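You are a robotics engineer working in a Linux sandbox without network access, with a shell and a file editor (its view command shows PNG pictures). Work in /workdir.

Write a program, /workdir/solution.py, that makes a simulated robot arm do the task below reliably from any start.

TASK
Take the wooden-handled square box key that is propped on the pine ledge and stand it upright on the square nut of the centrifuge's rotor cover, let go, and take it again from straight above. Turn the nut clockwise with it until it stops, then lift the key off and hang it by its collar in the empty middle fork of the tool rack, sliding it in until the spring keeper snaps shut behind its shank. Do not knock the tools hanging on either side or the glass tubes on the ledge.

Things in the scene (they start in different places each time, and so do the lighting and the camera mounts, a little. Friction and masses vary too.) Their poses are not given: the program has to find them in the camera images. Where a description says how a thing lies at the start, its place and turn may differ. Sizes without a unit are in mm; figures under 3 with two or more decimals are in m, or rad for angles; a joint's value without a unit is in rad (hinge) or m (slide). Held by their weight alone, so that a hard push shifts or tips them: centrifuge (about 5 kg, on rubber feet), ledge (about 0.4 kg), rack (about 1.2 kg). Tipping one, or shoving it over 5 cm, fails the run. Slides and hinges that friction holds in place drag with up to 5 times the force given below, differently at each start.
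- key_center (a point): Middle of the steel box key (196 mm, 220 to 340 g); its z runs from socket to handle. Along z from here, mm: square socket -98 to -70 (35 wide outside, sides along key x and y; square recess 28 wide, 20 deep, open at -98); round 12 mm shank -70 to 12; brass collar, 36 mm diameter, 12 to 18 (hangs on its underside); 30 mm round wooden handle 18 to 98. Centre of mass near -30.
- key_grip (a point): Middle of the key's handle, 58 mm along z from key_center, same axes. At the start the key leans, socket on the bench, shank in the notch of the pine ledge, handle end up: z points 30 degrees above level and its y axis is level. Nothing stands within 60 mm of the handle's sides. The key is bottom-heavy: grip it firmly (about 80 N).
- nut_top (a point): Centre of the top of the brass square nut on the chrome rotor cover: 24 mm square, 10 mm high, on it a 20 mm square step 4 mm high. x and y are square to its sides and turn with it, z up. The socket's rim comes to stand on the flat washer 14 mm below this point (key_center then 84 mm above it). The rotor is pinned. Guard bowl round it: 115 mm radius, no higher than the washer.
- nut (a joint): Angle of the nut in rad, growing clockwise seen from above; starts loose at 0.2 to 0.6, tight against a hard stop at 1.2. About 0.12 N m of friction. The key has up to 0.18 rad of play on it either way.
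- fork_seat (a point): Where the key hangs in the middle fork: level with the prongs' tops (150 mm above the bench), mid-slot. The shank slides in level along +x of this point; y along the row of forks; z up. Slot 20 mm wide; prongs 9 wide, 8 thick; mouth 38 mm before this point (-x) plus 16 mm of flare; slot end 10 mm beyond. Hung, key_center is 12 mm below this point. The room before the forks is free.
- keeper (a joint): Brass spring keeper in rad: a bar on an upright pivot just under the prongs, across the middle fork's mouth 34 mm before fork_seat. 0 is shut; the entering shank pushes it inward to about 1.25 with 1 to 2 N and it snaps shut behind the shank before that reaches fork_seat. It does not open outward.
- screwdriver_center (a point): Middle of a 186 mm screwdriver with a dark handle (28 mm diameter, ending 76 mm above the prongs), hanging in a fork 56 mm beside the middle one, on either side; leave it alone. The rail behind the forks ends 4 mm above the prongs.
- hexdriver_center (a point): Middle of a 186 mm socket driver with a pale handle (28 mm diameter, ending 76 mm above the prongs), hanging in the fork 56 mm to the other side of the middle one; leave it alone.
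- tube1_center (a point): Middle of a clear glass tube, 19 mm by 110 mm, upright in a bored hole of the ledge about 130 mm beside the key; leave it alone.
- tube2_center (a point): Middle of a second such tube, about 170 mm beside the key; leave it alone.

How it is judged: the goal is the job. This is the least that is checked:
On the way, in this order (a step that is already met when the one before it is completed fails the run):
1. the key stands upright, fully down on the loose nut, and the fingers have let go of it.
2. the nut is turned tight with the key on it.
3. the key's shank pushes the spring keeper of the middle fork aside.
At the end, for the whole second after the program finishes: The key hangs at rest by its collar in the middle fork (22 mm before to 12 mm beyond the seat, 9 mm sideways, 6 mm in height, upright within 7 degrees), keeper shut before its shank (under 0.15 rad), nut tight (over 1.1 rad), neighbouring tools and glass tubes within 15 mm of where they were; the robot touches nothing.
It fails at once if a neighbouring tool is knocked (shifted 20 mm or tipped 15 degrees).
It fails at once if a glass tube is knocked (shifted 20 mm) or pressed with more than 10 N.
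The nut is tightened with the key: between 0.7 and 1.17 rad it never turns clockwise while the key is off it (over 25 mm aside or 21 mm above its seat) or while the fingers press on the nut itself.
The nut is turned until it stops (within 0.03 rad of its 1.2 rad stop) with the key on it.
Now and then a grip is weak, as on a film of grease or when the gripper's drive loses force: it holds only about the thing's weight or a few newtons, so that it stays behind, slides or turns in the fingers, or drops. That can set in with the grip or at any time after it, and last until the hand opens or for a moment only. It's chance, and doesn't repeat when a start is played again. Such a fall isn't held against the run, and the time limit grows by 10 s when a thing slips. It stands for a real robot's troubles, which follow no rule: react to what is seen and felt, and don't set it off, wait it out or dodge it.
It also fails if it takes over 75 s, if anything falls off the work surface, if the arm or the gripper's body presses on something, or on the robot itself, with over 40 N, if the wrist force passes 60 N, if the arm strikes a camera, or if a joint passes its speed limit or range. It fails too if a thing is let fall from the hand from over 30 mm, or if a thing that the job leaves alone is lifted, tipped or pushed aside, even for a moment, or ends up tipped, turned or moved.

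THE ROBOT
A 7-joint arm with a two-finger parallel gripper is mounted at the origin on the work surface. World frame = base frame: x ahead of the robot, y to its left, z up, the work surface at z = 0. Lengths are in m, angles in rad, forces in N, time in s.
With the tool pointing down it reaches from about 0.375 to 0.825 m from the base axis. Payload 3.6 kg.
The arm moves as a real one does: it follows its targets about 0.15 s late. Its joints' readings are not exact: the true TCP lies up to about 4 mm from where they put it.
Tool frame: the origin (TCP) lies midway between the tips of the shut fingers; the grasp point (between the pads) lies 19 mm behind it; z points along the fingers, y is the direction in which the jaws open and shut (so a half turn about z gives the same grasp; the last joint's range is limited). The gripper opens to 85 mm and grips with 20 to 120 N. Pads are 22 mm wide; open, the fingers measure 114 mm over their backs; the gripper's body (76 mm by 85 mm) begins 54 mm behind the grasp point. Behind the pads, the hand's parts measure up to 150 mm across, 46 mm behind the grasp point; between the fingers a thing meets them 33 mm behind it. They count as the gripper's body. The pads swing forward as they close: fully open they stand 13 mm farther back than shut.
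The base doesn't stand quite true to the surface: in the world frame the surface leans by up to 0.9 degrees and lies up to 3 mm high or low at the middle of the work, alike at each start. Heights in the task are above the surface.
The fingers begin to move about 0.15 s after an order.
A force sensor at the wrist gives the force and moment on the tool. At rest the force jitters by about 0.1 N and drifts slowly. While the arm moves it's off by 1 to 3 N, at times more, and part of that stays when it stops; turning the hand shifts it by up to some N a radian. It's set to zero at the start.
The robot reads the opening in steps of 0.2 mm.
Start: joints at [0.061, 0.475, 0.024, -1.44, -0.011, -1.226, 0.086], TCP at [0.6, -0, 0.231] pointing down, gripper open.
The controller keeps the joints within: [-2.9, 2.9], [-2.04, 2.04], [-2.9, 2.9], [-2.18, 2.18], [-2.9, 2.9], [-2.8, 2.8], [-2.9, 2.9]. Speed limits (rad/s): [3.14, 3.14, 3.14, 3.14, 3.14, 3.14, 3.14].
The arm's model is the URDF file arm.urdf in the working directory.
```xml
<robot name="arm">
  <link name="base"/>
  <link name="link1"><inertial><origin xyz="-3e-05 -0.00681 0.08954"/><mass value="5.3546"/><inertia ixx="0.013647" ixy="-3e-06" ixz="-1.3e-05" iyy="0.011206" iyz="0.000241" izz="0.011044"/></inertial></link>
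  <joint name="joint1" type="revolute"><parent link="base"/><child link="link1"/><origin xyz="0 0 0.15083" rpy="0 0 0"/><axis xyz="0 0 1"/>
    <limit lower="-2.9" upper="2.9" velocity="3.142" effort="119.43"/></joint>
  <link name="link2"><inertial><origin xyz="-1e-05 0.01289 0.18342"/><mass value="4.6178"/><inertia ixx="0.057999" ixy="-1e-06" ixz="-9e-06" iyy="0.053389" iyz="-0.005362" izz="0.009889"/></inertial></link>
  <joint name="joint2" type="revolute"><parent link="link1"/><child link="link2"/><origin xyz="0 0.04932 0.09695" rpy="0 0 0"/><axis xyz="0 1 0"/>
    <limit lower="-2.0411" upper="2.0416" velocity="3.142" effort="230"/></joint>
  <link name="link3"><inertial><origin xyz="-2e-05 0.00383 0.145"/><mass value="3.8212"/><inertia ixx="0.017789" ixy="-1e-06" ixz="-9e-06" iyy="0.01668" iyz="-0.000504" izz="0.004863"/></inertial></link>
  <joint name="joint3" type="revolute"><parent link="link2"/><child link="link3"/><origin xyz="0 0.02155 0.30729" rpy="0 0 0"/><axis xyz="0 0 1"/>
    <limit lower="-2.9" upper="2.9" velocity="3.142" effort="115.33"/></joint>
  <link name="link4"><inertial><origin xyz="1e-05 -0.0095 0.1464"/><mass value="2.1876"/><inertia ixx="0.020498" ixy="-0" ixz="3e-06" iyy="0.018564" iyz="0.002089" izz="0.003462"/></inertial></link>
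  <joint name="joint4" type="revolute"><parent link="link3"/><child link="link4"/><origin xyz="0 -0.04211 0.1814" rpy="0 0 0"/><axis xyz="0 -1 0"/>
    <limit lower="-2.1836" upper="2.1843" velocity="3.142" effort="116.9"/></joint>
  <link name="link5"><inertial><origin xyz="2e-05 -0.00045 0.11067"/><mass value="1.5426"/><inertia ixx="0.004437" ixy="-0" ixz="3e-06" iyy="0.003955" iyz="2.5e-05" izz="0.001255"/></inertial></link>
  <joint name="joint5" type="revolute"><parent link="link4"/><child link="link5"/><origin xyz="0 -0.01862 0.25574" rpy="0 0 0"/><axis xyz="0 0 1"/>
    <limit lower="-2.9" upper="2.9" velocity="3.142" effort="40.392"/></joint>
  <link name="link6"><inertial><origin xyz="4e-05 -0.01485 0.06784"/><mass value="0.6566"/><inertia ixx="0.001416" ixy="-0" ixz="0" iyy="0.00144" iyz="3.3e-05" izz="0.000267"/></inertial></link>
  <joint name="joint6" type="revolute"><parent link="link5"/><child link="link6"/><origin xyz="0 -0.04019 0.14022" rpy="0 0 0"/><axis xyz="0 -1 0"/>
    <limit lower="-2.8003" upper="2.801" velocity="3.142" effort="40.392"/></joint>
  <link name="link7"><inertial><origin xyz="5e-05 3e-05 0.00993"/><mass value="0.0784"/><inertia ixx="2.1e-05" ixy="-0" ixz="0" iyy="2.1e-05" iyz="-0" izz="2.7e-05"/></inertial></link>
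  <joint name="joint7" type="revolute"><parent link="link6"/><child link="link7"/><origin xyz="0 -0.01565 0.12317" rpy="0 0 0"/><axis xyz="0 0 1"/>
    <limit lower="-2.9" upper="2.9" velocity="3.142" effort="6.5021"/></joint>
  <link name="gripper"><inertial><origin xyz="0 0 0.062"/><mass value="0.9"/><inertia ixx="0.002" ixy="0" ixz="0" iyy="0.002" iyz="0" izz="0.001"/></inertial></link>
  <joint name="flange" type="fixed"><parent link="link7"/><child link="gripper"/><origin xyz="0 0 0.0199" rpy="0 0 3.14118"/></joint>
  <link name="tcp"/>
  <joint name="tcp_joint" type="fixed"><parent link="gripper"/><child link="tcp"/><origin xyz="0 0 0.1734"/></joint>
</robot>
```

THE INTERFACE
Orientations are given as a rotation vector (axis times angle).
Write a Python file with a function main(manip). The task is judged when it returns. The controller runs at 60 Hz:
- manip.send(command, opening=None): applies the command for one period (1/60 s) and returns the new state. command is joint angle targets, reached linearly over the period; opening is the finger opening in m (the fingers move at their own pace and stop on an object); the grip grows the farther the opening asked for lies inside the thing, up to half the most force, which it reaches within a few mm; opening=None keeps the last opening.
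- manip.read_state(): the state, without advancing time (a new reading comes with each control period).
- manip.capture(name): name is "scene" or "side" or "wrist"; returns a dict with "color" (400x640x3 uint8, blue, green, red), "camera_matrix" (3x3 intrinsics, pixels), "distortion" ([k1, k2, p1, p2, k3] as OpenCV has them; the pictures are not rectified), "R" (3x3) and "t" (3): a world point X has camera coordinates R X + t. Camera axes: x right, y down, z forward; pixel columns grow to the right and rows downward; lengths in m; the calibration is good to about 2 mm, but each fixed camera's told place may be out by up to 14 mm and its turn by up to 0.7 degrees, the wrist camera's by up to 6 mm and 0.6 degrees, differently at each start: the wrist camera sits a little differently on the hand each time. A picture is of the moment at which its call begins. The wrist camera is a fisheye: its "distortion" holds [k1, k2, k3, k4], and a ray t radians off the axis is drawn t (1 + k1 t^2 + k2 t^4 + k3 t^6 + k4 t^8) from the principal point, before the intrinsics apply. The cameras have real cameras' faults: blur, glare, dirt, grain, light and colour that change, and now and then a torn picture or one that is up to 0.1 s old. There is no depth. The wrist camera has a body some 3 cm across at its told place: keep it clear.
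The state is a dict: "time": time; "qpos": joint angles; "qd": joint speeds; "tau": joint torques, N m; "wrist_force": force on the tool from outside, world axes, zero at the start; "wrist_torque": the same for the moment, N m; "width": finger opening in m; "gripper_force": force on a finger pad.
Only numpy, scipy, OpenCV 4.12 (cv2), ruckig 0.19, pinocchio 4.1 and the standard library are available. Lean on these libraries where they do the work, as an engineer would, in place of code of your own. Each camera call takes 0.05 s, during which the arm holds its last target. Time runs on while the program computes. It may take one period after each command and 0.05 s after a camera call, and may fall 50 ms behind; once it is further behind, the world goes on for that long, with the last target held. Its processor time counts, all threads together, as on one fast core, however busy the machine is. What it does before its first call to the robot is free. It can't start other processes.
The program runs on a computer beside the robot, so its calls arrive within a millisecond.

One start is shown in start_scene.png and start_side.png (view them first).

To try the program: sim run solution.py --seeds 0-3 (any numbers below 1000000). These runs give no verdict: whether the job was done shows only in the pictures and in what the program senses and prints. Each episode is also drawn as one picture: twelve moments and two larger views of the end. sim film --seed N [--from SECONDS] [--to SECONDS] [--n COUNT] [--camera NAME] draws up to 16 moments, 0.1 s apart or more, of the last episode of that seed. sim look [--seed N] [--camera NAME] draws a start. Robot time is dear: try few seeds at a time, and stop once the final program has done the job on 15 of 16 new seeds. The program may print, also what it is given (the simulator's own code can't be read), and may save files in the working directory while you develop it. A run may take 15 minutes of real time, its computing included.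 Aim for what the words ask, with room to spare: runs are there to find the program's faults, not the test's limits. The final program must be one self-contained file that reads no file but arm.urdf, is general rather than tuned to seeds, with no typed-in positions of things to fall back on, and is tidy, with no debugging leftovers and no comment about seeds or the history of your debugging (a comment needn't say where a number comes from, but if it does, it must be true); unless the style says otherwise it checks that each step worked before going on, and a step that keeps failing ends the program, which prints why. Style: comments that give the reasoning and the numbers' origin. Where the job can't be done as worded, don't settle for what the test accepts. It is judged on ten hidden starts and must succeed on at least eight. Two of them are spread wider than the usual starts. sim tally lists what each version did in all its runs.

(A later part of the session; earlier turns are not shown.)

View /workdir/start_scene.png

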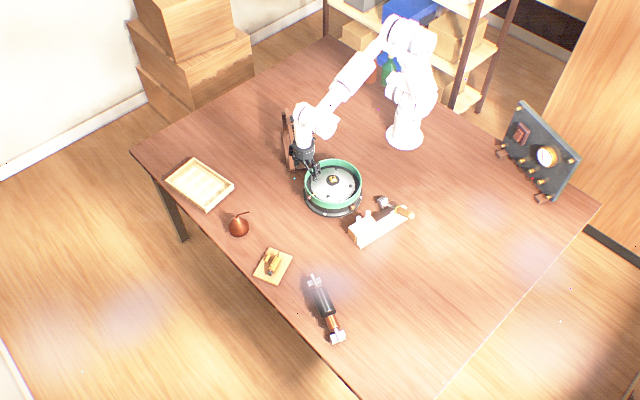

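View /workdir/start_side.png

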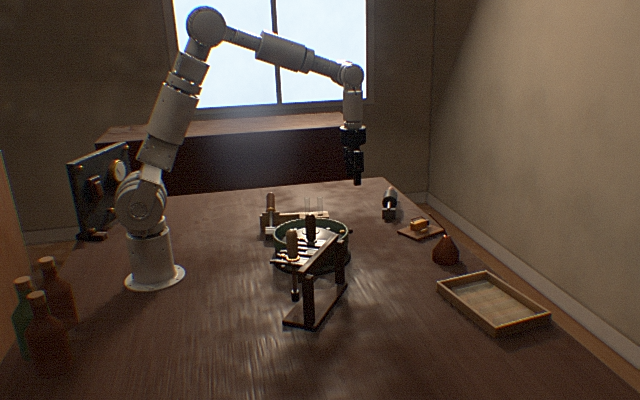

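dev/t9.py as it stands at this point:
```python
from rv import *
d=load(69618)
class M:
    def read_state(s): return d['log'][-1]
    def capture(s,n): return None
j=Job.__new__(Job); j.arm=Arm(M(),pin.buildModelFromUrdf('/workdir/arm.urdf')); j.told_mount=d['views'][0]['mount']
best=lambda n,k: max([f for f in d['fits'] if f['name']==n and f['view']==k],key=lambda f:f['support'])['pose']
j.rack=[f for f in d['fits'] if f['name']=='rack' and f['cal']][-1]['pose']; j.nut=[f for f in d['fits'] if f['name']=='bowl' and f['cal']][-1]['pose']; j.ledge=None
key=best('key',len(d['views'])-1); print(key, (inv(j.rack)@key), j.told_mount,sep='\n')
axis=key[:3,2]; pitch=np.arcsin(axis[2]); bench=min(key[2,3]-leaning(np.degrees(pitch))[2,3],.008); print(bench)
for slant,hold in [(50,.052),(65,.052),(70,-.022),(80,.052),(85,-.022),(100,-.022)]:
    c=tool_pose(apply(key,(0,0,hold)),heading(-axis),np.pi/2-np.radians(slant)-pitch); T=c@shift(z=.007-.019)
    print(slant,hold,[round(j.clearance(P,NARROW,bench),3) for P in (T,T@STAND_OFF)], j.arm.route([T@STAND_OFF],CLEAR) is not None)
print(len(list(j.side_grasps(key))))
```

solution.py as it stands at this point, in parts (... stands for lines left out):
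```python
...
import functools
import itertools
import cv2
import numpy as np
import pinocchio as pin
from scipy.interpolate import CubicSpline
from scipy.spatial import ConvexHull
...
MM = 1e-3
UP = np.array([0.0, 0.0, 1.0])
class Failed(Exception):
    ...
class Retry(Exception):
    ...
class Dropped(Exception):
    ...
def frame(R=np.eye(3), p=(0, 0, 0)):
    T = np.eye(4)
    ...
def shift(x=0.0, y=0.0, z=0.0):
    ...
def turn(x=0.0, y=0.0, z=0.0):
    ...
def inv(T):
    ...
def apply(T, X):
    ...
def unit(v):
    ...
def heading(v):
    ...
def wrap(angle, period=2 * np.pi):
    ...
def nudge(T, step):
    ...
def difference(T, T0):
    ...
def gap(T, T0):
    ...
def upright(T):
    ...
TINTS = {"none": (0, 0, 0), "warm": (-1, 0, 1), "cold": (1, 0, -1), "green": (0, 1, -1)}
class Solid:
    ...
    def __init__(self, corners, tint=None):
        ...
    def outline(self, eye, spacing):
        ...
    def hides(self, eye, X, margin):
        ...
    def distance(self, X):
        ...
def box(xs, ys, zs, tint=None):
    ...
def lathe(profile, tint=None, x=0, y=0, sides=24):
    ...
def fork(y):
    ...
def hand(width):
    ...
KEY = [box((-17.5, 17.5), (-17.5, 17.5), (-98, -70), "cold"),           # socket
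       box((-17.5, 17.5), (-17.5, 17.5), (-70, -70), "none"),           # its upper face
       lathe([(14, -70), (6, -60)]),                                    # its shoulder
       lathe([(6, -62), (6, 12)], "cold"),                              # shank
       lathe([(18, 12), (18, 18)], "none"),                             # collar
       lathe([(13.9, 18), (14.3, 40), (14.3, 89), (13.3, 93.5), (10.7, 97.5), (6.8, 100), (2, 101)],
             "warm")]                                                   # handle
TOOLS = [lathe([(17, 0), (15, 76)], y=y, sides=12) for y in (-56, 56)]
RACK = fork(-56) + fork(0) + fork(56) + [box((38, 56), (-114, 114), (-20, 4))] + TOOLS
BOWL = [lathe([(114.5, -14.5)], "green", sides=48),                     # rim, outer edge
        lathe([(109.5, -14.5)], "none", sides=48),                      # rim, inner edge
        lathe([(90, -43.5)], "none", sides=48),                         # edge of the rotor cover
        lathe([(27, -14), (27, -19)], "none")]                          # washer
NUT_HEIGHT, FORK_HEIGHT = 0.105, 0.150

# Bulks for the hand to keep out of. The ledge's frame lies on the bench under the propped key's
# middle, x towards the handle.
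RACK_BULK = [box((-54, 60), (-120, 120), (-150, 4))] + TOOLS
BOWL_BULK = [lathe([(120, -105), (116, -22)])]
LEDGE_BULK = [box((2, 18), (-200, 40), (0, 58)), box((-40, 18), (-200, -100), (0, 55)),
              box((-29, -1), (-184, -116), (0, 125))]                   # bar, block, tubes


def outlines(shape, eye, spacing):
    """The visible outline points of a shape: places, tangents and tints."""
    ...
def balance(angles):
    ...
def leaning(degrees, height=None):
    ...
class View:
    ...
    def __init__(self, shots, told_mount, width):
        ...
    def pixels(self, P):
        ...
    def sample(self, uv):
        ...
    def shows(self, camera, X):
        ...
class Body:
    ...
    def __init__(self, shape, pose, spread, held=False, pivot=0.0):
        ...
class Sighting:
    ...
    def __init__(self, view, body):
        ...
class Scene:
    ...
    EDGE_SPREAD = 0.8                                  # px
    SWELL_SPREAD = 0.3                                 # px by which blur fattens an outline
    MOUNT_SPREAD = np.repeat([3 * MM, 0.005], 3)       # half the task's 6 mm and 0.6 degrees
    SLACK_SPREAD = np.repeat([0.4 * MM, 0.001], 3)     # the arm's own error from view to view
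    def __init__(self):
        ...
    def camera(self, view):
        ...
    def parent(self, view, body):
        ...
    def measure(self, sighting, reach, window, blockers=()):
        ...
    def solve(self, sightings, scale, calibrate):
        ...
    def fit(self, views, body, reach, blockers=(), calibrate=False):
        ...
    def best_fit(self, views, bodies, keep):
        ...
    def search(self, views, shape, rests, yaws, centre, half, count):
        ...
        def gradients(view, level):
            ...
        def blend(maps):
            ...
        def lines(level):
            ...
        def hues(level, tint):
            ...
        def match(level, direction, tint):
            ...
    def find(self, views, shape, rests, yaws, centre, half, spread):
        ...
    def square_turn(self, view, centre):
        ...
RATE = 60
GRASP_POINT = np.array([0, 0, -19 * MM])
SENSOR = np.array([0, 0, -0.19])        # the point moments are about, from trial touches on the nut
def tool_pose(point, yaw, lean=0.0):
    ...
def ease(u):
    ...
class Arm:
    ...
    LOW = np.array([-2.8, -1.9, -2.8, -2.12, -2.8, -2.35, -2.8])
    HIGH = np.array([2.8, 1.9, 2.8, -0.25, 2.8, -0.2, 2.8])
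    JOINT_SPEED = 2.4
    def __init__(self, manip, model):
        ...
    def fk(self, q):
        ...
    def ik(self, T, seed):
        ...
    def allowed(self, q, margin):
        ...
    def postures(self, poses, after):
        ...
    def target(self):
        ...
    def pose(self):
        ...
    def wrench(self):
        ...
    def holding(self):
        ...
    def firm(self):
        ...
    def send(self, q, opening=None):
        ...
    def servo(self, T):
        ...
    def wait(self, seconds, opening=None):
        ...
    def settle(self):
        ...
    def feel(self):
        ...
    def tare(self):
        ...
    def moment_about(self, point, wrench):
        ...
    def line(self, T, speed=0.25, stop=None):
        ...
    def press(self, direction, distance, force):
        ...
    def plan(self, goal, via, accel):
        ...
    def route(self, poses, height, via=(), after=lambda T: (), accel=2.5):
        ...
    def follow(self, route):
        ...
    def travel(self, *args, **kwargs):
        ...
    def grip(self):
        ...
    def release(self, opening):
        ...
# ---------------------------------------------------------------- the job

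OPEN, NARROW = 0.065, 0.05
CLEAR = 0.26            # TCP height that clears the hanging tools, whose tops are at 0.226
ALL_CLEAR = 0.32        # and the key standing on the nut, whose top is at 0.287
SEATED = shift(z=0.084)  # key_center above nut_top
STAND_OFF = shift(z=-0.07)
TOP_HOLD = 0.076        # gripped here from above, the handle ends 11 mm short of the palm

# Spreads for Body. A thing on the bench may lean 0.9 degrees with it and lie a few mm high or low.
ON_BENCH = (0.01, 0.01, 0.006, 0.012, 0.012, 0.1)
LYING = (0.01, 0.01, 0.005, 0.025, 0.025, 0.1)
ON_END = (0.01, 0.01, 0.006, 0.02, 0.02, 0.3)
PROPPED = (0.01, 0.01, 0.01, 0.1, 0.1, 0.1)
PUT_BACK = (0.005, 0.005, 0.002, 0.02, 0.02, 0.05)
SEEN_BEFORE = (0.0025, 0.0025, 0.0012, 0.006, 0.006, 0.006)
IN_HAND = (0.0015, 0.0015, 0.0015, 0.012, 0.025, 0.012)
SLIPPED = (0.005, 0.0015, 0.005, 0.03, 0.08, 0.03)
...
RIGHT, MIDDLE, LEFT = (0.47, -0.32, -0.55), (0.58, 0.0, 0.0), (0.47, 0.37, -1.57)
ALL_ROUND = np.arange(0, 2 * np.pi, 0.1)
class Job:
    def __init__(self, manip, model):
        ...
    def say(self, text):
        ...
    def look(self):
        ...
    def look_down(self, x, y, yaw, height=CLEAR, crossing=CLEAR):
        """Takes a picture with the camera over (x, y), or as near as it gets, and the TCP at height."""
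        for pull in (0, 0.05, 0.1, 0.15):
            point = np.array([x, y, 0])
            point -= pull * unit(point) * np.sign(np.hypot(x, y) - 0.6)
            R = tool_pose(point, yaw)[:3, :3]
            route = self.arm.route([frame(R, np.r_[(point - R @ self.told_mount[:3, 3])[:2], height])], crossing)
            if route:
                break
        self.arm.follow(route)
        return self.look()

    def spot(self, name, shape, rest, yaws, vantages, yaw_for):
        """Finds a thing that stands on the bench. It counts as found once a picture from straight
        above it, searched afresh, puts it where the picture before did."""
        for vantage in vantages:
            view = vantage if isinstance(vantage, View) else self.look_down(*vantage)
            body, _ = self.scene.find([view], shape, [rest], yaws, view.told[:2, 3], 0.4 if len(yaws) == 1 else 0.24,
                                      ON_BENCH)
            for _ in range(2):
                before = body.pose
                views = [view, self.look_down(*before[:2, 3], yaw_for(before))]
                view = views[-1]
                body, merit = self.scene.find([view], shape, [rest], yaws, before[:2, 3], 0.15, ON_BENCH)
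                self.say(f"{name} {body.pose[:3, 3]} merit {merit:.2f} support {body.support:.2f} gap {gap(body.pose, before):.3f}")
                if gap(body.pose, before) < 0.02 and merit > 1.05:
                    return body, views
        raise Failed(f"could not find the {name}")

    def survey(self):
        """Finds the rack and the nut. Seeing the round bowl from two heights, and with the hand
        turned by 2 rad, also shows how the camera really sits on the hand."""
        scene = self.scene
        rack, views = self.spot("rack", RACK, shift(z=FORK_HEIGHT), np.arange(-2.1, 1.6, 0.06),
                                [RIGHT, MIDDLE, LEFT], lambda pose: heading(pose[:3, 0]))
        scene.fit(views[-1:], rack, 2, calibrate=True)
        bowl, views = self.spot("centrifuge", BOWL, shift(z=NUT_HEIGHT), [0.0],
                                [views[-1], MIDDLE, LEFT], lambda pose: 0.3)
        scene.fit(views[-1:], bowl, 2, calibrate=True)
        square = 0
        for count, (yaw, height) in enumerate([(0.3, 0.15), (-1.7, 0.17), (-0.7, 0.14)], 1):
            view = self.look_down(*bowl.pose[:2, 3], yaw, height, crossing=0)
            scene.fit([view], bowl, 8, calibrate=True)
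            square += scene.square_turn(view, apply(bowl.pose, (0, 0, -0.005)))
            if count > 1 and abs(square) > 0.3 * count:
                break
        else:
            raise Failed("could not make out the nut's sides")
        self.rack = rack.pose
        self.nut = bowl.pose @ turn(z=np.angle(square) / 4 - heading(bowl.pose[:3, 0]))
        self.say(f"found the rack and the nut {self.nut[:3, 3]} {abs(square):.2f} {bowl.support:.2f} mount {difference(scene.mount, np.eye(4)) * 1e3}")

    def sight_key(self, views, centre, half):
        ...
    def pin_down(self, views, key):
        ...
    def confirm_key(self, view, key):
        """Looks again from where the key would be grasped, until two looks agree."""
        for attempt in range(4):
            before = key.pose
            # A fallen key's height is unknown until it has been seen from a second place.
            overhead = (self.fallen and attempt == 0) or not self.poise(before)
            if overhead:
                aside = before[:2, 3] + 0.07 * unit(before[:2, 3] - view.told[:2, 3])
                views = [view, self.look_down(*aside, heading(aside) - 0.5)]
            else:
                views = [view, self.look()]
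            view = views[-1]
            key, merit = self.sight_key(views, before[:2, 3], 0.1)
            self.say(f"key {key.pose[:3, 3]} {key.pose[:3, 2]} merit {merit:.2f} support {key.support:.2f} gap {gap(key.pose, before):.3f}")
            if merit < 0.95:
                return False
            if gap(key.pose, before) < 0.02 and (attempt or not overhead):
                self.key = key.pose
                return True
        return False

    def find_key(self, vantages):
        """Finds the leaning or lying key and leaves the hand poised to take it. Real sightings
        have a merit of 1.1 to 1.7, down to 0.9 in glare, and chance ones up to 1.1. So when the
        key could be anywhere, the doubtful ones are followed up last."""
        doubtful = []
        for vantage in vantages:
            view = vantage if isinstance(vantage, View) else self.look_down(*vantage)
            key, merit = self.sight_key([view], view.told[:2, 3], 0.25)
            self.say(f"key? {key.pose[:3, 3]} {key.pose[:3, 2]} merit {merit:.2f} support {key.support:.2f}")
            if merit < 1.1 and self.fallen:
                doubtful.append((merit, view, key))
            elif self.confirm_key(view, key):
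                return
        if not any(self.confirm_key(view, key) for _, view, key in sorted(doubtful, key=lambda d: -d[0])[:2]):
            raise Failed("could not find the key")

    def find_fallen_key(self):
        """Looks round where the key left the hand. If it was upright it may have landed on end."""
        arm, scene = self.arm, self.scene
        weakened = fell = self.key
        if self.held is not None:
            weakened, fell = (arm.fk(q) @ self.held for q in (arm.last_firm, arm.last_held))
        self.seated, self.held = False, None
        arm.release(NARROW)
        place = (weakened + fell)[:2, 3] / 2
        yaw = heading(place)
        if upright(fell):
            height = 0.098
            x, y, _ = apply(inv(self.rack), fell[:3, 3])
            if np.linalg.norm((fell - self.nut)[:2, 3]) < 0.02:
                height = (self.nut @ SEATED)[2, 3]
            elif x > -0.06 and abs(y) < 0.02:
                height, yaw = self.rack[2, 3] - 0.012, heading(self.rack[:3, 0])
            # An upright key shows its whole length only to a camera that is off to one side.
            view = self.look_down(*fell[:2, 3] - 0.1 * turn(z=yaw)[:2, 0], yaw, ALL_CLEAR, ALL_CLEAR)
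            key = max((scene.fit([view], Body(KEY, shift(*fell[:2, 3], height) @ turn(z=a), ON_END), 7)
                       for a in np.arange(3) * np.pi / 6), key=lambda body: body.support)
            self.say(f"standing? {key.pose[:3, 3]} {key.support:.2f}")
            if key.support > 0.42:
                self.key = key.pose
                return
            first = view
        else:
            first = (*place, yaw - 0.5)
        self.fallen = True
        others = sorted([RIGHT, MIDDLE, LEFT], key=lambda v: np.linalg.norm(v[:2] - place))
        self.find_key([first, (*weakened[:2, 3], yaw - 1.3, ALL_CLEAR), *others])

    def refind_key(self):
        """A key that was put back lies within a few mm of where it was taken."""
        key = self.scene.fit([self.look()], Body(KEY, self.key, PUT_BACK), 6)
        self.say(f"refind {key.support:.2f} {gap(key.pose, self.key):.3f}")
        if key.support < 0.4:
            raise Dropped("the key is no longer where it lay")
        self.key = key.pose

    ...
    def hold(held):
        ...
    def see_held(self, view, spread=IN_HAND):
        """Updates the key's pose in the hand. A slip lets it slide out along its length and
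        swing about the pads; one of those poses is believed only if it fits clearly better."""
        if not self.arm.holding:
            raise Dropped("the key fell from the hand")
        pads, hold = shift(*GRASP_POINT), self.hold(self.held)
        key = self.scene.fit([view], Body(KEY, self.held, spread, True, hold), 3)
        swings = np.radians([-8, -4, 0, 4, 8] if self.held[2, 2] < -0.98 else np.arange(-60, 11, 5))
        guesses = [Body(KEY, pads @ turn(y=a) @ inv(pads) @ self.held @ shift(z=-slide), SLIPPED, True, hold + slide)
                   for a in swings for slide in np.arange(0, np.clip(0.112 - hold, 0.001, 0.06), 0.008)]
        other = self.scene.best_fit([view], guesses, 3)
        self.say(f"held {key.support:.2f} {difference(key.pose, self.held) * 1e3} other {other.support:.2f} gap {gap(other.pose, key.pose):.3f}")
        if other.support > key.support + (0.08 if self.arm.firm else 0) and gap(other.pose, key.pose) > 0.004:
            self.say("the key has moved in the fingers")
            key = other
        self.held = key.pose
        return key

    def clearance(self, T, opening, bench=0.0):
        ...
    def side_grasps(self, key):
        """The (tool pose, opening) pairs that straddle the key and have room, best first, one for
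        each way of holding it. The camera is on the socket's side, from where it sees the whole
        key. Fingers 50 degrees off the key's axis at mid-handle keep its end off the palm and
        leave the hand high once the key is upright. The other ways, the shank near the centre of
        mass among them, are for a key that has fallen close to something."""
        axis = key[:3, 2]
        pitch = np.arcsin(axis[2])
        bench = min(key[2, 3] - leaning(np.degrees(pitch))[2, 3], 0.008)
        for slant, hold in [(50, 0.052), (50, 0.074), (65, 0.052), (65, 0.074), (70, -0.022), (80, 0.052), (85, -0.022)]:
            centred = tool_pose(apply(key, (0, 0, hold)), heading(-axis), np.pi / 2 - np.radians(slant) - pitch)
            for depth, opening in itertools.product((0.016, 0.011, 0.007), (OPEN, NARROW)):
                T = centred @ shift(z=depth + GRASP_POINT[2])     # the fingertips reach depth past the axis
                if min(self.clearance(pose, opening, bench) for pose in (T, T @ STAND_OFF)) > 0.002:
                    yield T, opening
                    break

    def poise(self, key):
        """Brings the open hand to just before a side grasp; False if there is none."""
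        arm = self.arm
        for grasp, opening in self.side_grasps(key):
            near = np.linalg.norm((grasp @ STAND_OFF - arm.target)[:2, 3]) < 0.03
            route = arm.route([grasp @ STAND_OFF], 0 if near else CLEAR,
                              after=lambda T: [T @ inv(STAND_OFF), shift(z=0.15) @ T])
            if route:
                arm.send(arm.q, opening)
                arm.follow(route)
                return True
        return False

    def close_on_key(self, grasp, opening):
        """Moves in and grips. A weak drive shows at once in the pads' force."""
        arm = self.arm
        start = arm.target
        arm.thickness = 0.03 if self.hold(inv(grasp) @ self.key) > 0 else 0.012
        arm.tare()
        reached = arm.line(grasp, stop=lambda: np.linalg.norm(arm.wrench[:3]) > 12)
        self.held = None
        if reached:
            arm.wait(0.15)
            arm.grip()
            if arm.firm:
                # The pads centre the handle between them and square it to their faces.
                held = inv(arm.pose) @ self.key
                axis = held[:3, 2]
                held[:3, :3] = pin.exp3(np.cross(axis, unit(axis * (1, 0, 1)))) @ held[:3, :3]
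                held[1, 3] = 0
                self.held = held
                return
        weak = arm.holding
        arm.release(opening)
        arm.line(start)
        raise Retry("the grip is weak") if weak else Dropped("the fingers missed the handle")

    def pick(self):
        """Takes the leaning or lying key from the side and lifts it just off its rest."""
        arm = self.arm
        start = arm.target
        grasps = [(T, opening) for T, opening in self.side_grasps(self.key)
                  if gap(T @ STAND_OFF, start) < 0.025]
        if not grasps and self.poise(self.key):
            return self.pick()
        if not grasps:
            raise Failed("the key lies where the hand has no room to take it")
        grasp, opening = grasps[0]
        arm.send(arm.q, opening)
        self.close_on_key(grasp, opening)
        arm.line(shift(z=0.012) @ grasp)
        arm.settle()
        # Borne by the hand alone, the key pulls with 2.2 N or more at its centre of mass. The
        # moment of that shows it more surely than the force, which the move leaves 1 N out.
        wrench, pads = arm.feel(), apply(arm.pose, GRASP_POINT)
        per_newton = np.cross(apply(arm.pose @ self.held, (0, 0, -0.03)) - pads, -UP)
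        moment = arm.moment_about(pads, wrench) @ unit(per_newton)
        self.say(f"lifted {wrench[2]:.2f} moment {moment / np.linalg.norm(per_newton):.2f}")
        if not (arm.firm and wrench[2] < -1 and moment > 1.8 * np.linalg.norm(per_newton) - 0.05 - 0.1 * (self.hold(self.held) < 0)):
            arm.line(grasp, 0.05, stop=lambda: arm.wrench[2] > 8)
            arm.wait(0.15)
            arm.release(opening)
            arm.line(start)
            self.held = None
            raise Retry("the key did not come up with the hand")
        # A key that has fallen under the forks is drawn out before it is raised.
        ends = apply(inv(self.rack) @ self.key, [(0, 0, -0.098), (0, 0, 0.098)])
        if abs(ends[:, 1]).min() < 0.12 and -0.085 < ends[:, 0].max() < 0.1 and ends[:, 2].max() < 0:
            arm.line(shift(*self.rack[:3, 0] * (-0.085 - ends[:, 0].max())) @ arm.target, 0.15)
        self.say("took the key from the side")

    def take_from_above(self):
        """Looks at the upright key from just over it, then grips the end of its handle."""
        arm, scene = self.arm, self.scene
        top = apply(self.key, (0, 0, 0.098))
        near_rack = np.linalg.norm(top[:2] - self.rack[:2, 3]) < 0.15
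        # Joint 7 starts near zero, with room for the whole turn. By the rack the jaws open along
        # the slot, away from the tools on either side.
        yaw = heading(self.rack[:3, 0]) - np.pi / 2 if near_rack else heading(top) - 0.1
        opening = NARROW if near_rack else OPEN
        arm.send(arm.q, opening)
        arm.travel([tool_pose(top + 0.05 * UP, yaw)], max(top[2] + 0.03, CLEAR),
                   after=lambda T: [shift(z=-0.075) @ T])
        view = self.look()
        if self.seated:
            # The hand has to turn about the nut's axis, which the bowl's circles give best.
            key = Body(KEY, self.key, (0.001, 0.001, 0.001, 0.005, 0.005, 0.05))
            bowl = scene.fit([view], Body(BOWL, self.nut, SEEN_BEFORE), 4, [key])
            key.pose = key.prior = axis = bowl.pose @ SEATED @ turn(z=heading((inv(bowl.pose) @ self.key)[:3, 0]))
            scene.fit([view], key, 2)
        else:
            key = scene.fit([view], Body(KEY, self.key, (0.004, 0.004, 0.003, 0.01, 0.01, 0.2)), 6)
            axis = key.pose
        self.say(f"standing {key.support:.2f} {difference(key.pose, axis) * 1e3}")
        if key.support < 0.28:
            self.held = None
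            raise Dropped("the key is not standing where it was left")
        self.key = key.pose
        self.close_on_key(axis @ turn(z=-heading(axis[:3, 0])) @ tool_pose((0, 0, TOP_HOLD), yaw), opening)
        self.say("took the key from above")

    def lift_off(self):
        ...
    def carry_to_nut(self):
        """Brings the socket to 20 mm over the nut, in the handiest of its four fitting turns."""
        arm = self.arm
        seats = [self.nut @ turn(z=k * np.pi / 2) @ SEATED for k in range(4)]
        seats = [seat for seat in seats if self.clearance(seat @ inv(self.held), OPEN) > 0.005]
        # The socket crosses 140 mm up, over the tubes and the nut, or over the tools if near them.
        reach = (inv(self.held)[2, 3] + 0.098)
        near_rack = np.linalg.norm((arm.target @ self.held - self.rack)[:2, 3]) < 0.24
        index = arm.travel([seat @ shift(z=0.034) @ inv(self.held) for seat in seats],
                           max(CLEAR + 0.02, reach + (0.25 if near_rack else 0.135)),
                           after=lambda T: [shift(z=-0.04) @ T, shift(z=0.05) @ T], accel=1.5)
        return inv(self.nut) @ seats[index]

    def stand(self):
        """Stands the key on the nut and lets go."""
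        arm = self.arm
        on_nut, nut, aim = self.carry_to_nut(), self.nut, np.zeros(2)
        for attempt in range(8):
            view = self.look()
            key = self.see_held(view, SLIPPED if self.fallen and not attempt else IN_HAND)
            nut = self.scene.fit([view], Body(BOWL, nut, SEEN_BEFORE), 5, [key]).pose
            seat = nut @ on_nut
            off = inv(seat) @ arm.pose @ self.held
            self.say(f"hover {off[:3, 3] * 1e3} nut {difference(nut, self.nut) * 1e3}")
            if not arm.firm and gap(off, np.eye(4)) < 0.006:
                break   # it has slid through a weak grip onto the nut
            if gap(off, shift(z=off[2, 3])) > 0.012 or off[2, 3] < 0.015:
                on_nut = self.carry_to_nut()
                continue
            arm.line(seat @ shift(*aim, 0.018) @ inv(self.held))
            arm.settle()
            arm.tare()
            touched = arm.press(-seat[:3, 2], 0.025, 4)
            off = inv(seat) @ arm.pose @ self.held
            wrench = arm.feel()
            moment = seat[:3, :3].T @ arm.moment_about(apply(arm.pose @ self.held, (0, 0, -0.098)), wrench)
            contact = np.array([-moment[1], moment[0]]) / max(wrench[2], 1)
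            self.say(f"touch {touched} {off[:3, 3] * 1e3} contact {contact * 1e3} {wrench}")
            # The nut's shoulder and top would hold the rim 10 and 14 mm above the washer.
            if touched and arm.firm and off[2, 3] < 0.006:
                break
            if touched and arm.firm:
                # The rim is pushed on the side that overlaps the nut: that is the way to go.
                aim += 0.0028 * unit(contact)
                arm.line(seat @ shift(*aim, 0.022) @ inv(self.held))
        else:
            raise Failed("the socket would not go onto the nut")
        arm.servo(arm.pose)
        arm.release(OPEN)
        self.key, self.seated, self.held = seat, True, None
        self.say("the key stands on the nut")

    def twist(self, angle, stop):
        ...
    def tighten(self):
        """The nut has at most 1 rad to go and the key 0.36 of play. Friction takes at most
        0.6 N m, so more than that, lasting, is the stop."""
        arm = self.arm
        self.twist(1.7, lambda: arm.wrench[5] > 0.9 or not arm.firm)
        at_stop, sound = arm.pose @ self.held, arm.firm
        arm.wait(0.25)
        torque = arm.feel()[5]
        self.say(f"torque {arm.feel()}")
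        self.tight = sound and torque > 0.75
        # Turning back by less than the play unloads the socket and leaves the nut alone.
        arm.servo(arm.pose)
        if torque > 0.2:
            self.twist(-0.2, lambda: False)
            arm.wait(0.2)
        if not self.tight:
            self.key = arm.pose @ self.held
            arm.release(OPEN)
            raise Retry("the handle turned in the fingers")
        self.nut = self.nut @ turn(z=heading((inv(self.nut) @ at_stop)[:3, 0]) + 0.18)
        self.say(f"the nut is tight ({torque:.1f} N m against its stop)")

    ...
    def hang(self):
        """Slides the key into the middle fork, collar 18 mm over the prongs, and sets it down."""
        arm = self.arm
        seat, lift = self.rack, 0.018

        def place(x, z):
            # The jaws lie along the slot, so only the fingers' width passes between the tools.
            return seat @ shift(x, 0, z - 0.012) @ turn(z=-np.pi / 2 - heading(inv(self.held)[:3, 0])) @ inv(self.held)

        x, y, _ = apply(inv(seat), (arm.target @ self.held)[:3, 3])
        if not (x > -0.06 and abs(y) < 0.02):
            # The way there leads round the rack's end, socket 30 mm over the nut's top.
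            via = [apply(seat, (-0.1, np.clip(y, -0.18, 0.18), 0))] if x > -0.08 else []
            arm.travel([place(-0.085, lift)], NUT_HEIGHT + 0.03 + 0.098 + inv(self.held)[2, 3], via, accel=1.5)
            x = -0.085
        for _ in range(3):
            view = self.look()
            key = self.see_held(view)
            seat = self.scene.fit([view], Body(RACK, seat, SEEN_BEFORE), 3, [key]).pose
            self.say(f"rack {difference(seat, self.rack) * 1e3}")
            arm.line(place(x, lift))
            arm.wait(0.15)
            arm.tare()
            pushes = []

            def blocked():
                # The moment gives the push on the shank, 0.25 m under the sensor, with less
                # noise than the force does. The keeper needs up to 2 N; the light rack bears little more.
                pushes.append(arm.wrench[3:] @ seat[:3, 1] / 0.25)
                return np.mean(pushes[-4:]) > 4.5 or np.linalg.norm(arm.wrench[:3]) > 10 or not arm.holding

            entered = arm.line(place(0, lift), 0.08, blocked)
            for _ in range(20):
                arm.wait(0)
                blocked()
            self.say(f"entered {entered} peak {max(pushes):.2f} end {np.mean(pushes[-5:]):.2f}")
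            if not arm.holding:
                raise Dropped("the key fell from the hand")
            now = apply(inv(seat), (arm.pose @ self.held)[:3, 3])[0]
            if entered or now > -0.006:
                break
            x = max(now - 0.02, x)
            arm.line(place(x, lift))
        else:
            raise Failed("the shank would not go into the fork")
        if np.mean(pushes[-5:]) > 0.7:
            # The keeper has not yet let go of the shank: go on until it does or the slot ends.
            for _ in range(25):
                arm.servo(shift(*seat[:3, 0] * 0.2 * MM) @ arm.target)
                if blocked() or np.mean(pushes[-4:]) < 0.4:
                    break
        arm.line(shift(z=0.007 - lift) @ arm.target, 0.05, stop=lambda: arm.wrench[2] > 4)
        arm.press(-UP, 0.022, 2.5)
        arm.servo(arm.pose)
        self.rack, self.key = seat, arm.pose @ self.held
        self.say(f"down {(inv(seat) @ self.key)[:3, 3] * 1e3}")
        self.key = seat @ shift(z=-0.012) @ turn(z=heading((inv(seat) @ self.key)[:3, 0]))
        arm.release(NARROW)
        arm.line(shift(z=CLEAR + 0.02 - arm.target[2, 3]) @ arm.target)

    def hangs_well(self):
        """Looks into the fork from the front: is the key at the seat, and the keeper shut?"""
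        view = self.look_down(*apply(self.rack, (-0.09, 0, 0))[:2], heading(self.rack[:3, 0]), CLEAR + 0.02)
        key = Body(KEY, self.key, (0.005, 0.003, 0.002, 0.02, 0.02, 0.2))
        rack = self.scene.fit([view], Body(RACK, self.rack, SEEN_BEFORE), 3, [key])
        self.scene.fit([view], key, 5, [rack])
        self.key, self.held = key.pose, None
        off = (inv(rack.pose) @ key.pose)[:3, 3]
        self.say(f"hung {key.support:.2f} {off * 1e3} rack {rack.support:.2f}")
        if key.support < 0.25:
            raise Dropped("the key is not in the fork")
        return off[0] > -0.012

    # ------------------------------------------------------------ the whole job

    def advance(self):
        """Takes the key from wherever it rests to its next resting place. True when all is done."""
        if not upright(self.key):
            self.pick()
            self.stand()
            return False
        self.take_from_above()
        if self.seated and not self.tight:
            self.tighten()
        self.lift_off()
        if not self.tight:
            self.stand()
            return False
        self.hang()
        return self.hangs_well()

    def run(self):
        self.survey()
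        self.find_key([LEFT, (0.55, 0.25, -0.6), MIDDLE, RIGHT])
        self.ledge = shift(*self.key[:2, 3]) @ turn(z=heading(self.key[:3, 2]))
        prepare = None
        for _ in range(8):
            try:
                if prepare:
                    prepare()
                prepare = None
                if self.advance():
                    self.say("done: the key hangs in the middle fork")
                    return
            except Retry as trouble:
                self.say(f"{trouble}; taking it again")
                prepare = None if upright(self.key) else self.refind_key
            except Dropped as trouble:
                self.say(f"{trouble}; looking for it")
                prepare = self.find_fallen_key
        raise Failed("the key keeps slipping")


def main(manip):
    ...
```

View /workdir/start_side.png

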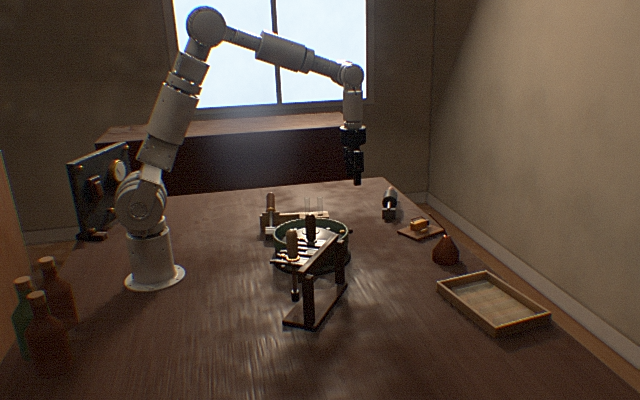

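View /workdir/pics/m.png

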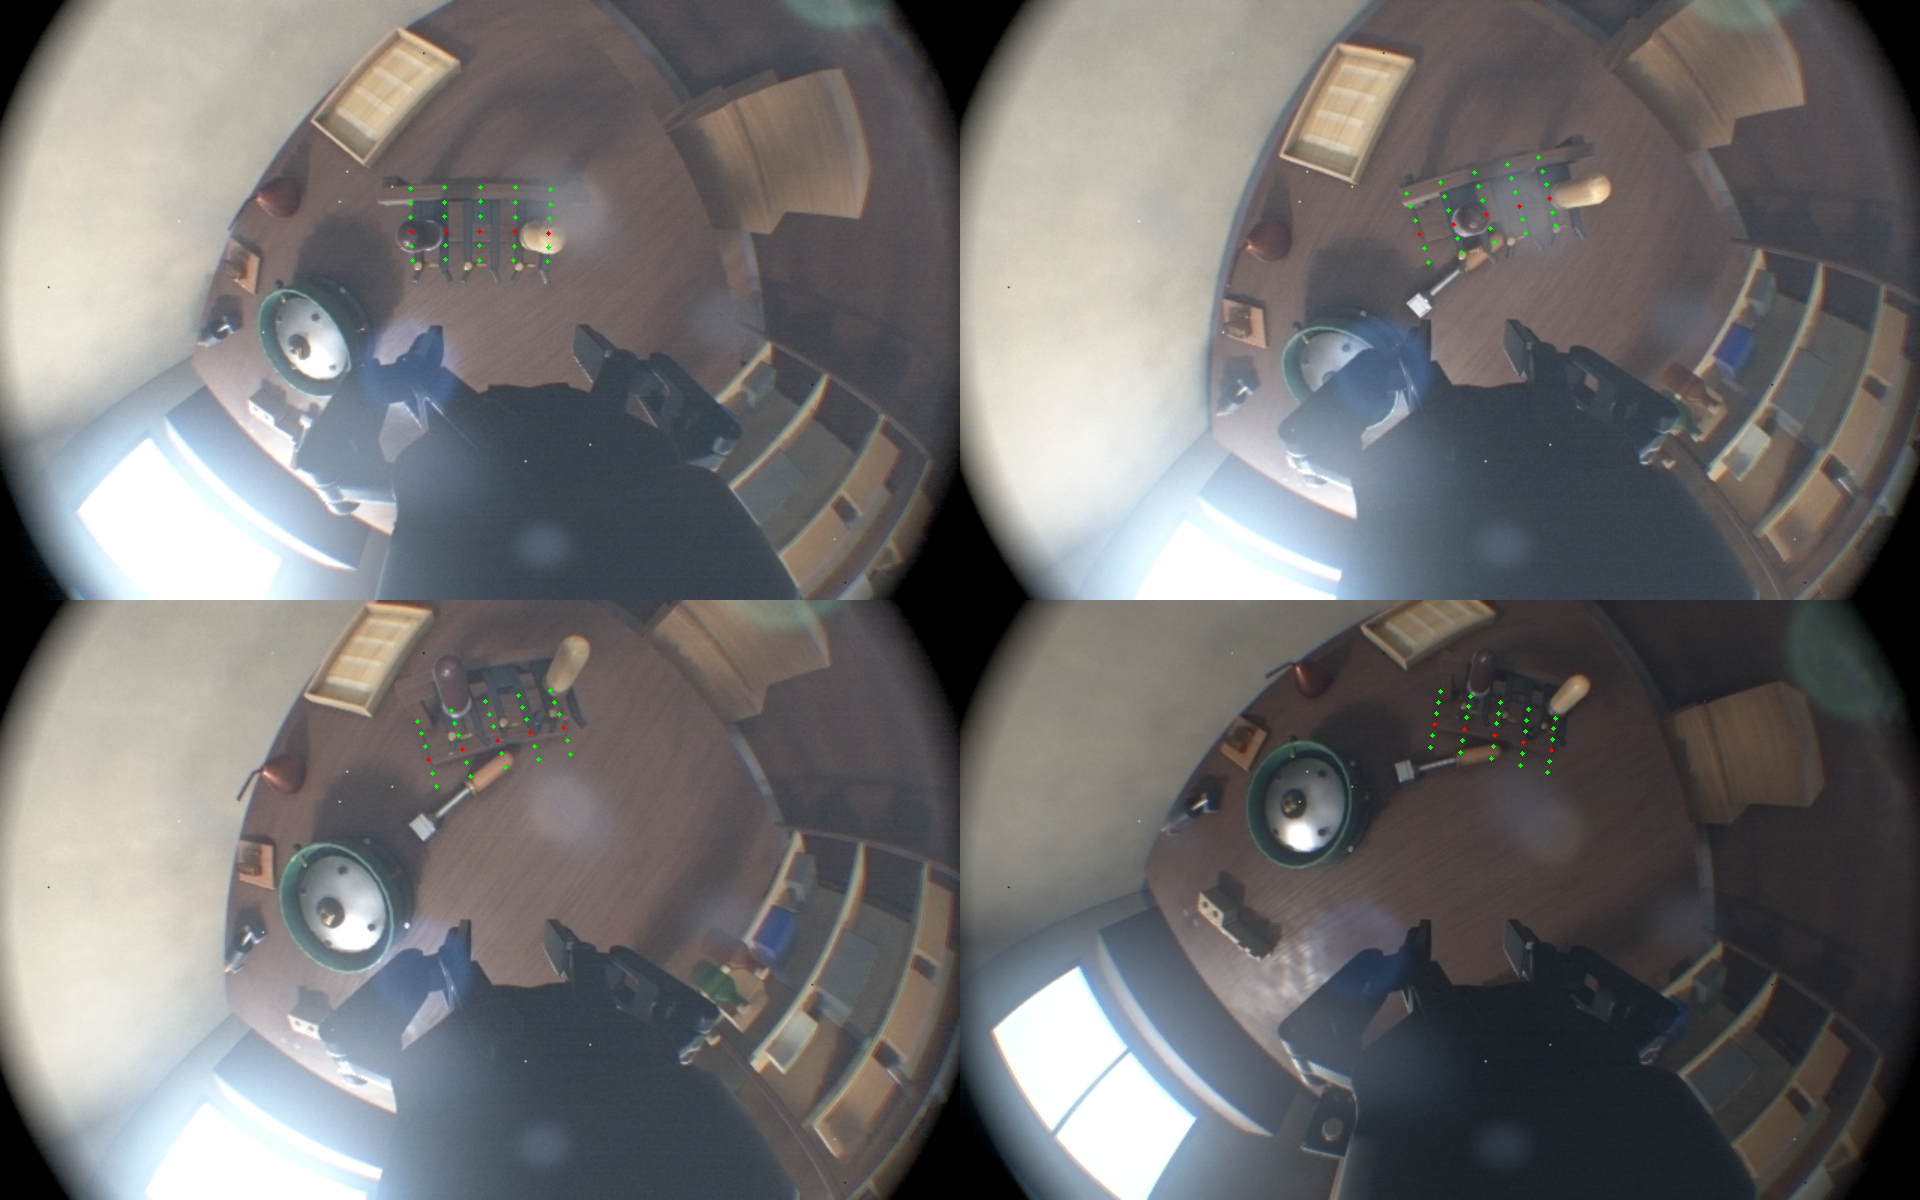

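```bash
cd /workdir && cp solution.py keep/solution_pre_tidy.py && python3 - <<'E'
import re
s=open('solution.py').read()
def rep(a,b):
    global s
    assert s.count(a)==1,(s.count(a),a); s=s.replace(a,b)
def between(a,b,new):
    global s
    i=s.index(a); j=s.index(b,i); s=s[:i]+new+s[j:]
# debugging prints
for start in ['self.say(f"{name} {body','self.say(f"key {key','self.say(f"key? ','self.say(f"standing? ','self.say(f"refind','self.say(f"held ',
              'self.say(f"lifted','self.say(f"standing {','self.say(f"hover','self.say(f"touch','self.say(f"torque','self.say(f"rack {','self.say(f"entered',
              'self.say(f"down','self.say(f"hung']:
    lines=s.split('\n'); k=[i for i,l in enumerate(lines) if l.strip().startswith(start)]; assert len(k)==1,start
    del lines[k[0]]; s='\n'.join(lines)
s=re.sub(r'self\.say\(f"found the rack and the nut.*','self.say("found the rack and the nut")',s)

rep('''RACK_BULK = [box((-54, 60), (-120, 120), (-150, 4))] + TOOLS
''','''RACK_BULK = [box((-54, 60), (-82, 82), (-16, 4)), box((-15, 80), (-120, 120), (-150, 4)),
             *TOOLS]                                                    # forks, stand, tools
''')

between('    def spot(','    def survey(','''    def spot(self, name, shape, rest, yaws, vantages, yaw_for):
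        """Finds a thing that stands on the bench; returns it and the last view. It counts as found
        once a picture from straight above it, searched afresh, puts it where the one before did."""
        find = functools.partial(self.scene.find, shape=shape, rests=[rest], yaws=yaws, spread=ON_BENCH)
        half = 0.4 if len(yaws) == 1 else 0.24      # a round thing is cheap to search for
        for vantage in vantages:
            view = vantage if isinstance(vantage, View) else self.look_down(*vantage)
            body, _ = find([view], centre=view.told[:2, 3], half=half)
            for _ in range(2):
                before = body.pose
                view = self.look_down(*before[:2, 3], yaw_for(before))
                body, merit = find([view], centre=before[:2, 3], half=0.15)
                if gap(body.pose, before) < 0.02 and merit > 1.05:
                    return body, view
        raise Failed(f"could not find the {name}")

''')
rep('''        rack, views = self.spot("rack", RACK, shift(z=FORK_HEIGHT), np.arange(-2.1, 1.6, 0.06),
                                [RIGHT, MIDDLE, LEFT], lambda pose: heading(pose[:3, 0]))
        scene.fit(views[-1:], rack, 2, calibrate=True)
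        bowl, views = self.spot("centrifuge", BOWL, shift(z=NUT_HEIGHT), [0.0],
                                [views[-1], MIDDLE, LEFT], lambda pose: 0.3)
        scene.fit(views[-1:], bowl, 2, calibrate=True)
''','''        rack, view = self.spot("rack", RACK, shift(z=FORK_HEIGHT), np.arange(-2.1, 1.6, 0.06),
                               [RIGHT, MIDDLE, LEFT], lambda pose: heading(pose[:3, 0]))
        scene.fit([view], rack, 2, calibrate=True)
        bowl, view = self.spot("centrifuge", BOWL, shift(z=NUT_HEIGHT), [0.0],
                               [view, MIDDLE, LEFT], lambda pose: 0.3)
        scene.fit([view], bowl, 2, calibrate=True)
''')

between('        for slant, hold in [(50, 0.052)','    def poise(','''        ways = [(50, 0.052), (50, 0.074), (65, 0.052), (65, 0.074), (70, SHANK_HOLD), (80, 0.052),
                (85, SHANK_HOLD), (100, SHANK_HOLD)]
        for roll, (slant, hold) in itertools.product((0, 0.25, -0.25), ways):
            pads = apply(key, (0, 0, hold))
            centred = (shift(*pads) @ turn(*roll * axis)
                       @ tool_pose((0, 0, 0), heading(-axis), np.pi / 2 - np.radians(slant) - pitch))
            for depth, opening in itertools.product((0.016, 0.011, 0.007), (OPEN, NARROW)):
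                T = centred @ shift(z=depth + GRASP_POINT[2])     # the fingertips reach depth past the axis
                way_in = (T, T @ shift(z=-0.035), T @ STAND_OFF, shift(z=0.04) @ T @ STAND_OFF)
                if all(self.clearance(pose, opening, bench) > 0.002 for pose in way_in):
                    yield T, opening
                    break

''')
rep('''The other ways, the shank near the centre of
        mass among them, are for a key that has fallen close to something."""''',
'''The other slants, the holds on the shank and
        the sideways leans are for a key that has fallen close to something."""''')
rep('''TOP_HOLD = 0.076        # gripped here from above, the handle ends 11 mm short of the palm
''','''TOP_HOLD = 0.076        # gripped here from above, the handle ends 11 mm short of the palm
SHANK_HOLD = -0.022     # on the shank, close to the centre of mass
''')
rep('''        """Brings the open hand to just before a side grasp; False if there is none."""''',
    '''        """Brings the open hand to just before a side grasp and returns that grasp and its opening,
        or None if there is none within reach."""''')
rep('''                arm.follow(route)
                return True
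        return False
''','''                arm.follow(route)
                return grasp, opening
        return None
''')
between('''        start = arm.target
        grasps = [(T''','''        arm.line(shift(z=0.012) @ grasp)''','''        at_hand = (way for way in self.side_grasps(self.key) if gap(way[0] @ STAND_OFF, arm.target) < 0.025)
        way = next(at_hand, None) or self.poise(self.key)
        if way is None:
            raise Failed("the key lies where the hand has no room to take it")
        (grasp, opening), start = way, arm.target
        arm.send(arm.q, opening)
        self.close_on_key(grasp, opening)
''')
between('''        # Borne by the hand alone''','''            arm.line(grasp, 0.05''','''        # Borne by the hand alone, the key pulls with 2.2 N or more at its centre of mass; one that
        # sags back onto its rest pulls with about 1 N. The moment tells them apart more surely than
        # the force, which the move leaves 1 N out, except on the shank, where there is no lever.
        wrench, pads = arm.feel(), apply(arm.pose, GRASP_POINT)
        lever = np.cross(apply(arm.pose @ self.held, (0, 0, -0.03)) - pads, -UP)
        pull = arm.moment_about(pads, wrench) @ lever / (lever @ lever)
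        if not (arm.firm and wrench[2] < -1 and (pull > 1.2 or self.hold(self.held) < 0)):
''')
rep('''        reach = (inv(self.held)[2, 3] + 0.098)''','''        reach = inv(self.held)[2, 3] + 0.098''')
rep('''        """Brings the socket to 20 mm over the nut, in the handiest of its four fitting turns."""''',
    '''        """Brings the socket to 20 mm over the nut, in the handiest of its four fitting turns, and
        returns the key's pose on the nut for that turn."""''')
rep('''        """Slides the key into the middle fork, collar 18 mm over the prongs, and sets it down."""''',
    '''        """Slides the key into the middle fork, collar 18 mm over the prongs, and sets it down.
        Returns whether the keeper was felt to push on the shank and then let go of it."""''')
rep('''            for _ in range(20):
                arm.wait(0)
''','''            for _ in range(20):     # the arm is still catching up
                arm.send(arm.q)
''')
rep('''        arm.line(shift(z=0.007 - lift)''','''        snapped = max(pushes) > 0.9 and np.mean(pushes[-4:]) < 0.7
        arm.line(shift(z=0.007 - lift)''')
rep('''        self.rack, self.key = seat, arm.pose @ self.held
        self.key = seat @ shift(z=-0.012) @ turn(z=heading((inv(seat) @ self.key)[:3, 0]))
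''','''        self.rack = seat
        self.key = seat @ shift(z=-0.012) @ turn(z=heading((inv(seat) @ arm.pose @ self.held)[:3, 0]))
''')
rep('''        arm.line(shift(z=CLEAR + 0.02 - arm.target[2, 3]) @ arm.target)

    def hangs_well(self):
        """Looks into the fork from the front: is the key at the seat, and the keeper shut?"""
''','''        arm.line(shift(z=CLEAR + 0.02 - arm.target[2, 3]) @ arm.target)
        return snapped

    def hangs_well(self, snapped):
        """Looks into the fork from the front. The keeper is too thin to see, so unless it was felt
        to snap, the shank must have reached the seat, before which the task says it shuts."""
''')
rep('''        off = (inv(rack.pose) @ key.pose)[:3, 3]
        if key.support < 0.25:
            raise Dropped("the key is not in the fork")
        return off[0] > -0.012
''','''        if key.support < 0.25:
            raise Dropped("the key is not in the fork")
        x = (inv(rack.pose) @ key.pose)[0, 3]
        self.say(f"the key hangs {x / MM:+.0f} mm from the seat; the keeper was {'' if snapped else 'not '}felt to snap")
        return x > (-0.012 if snapped else -0.002)
''')
rep('''        self.hang()
        return self.hangs_well()''','''        return self.hangs_well(self.hang())''')
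rep('''self.say("done: the key hangs in the middle fork")''','''self.say("done")''')
rep('''        raise Failed("the key keeps slipping")''','''        raise Failed("the key keeps slipping or will not stay where it is put")''')
rep('Dropped("the fingers missed the handle")','Dropped("the fingers missed the key")')
open('solution.py','w').write(s)
E
awk 'length>115{print FILENAME":"FNR": "length}' solution.py; cd dev && python3 t9.py | tail -8; grep -n "^    def pick" -A32 ../solution.py
```

```text
solution.py:833: 117
solution.py:943: 117
solution.py:1202: 119
solution.py:1265: 121
-0.0011014577942005978
50 0.052 [np.float64(-0.05), np.float64(-0.052)] True
65 0.052 [np.float64(-0.052), np.float64(-0.047)] True
70 -0.022 [np.float64(-0.03), np.float64(-0.03)] True
80 0.052 [np.float64(-0.024), np.float64(-0.028)] True
85 -0.022 [np.float64(-0.02), np.float64(-0.02)] True
100 -0.022 [np.float64(-0.008), np.float64(-0.004)] True
1
1028:    def pick(self):
1029-        """Takes the leaning or lying key from the side and lifts it just off its rest."""
1030-        arm = self.arm
1031-        at_hand = (way for way in self.side_grasps(self.key) if gap(way[0] @ STAND_OFF, arm.target) < 0.025)
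1032-        way = next(at_hand, None) or self.poise(self.key)
1033-        if way is None:
1034-            raise Failed("the key lies where the hand has no room to take it")
1035-        (grasp, opening), start = way, arm.target
1036-        arm.send(arm.q, opening)
1037-        self.close_on_key(grasp, opening)
1038-        arm.line(shift(z=0.012) @ grasp)
1039-        arm.settle()
1040-        # Borne by the hand alone, the key pulls with 2.2 N or more at its centre of mass; one that
1041-        # sags back onto its rest pulls with about 1 N. The moment tells them apart more surely than
1042-        # the force, which the move leaves 1 N out, except on the shank, where there is no lever.
1043-        wrench, pads = arm.feel(), apply(arm.pose, GRASP_POINT)
1044-        lever = np.cross(apply(arm.pose @ self.held, (0, 0, -0.03)) - pads, -UP)
1045-        pull = arm.moment_about(pads, wrench) @ lever / (lever @ lever)
1046-        if not (arm.firm and wrench[2] < -1 and (pull > 1.2 or self.hold(self.held) < 0)):
1047-            arm.line(grasp, 0.05, stop=lambda: arm.wrench[2] > 8)
1048-            arm.wait(0.15)
1049-            arm.release(opening)
1050-            arm.line(start)
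1051-            self.held = None
1052-            raise Retry("the key did not come up with the hand")
1053-        # A key that has fallen under the forks is drawn out before it is raised.
1054-        ends = apply(inv(self.rack) @ self.key, [(0, 0, -0.098), (0, 0, 0.098)])
1055-        if abs(ends[:, 1]).min() < 0.12 and -0.085 < ends[:, 0].max() < 0.1 and ends[:, 2].max() < 0:
1056-            arm.line(shift(*self.rack[:3, 0] * (-0.085 - ends[:, 0].max())) @ arm.target, 0.15)
1057-        self.say("took the key from the side")
1058-
1059-    def take_from_above(self):
1060-        """Looks at the upright key from just over it, then grips the end of its handle."""
```

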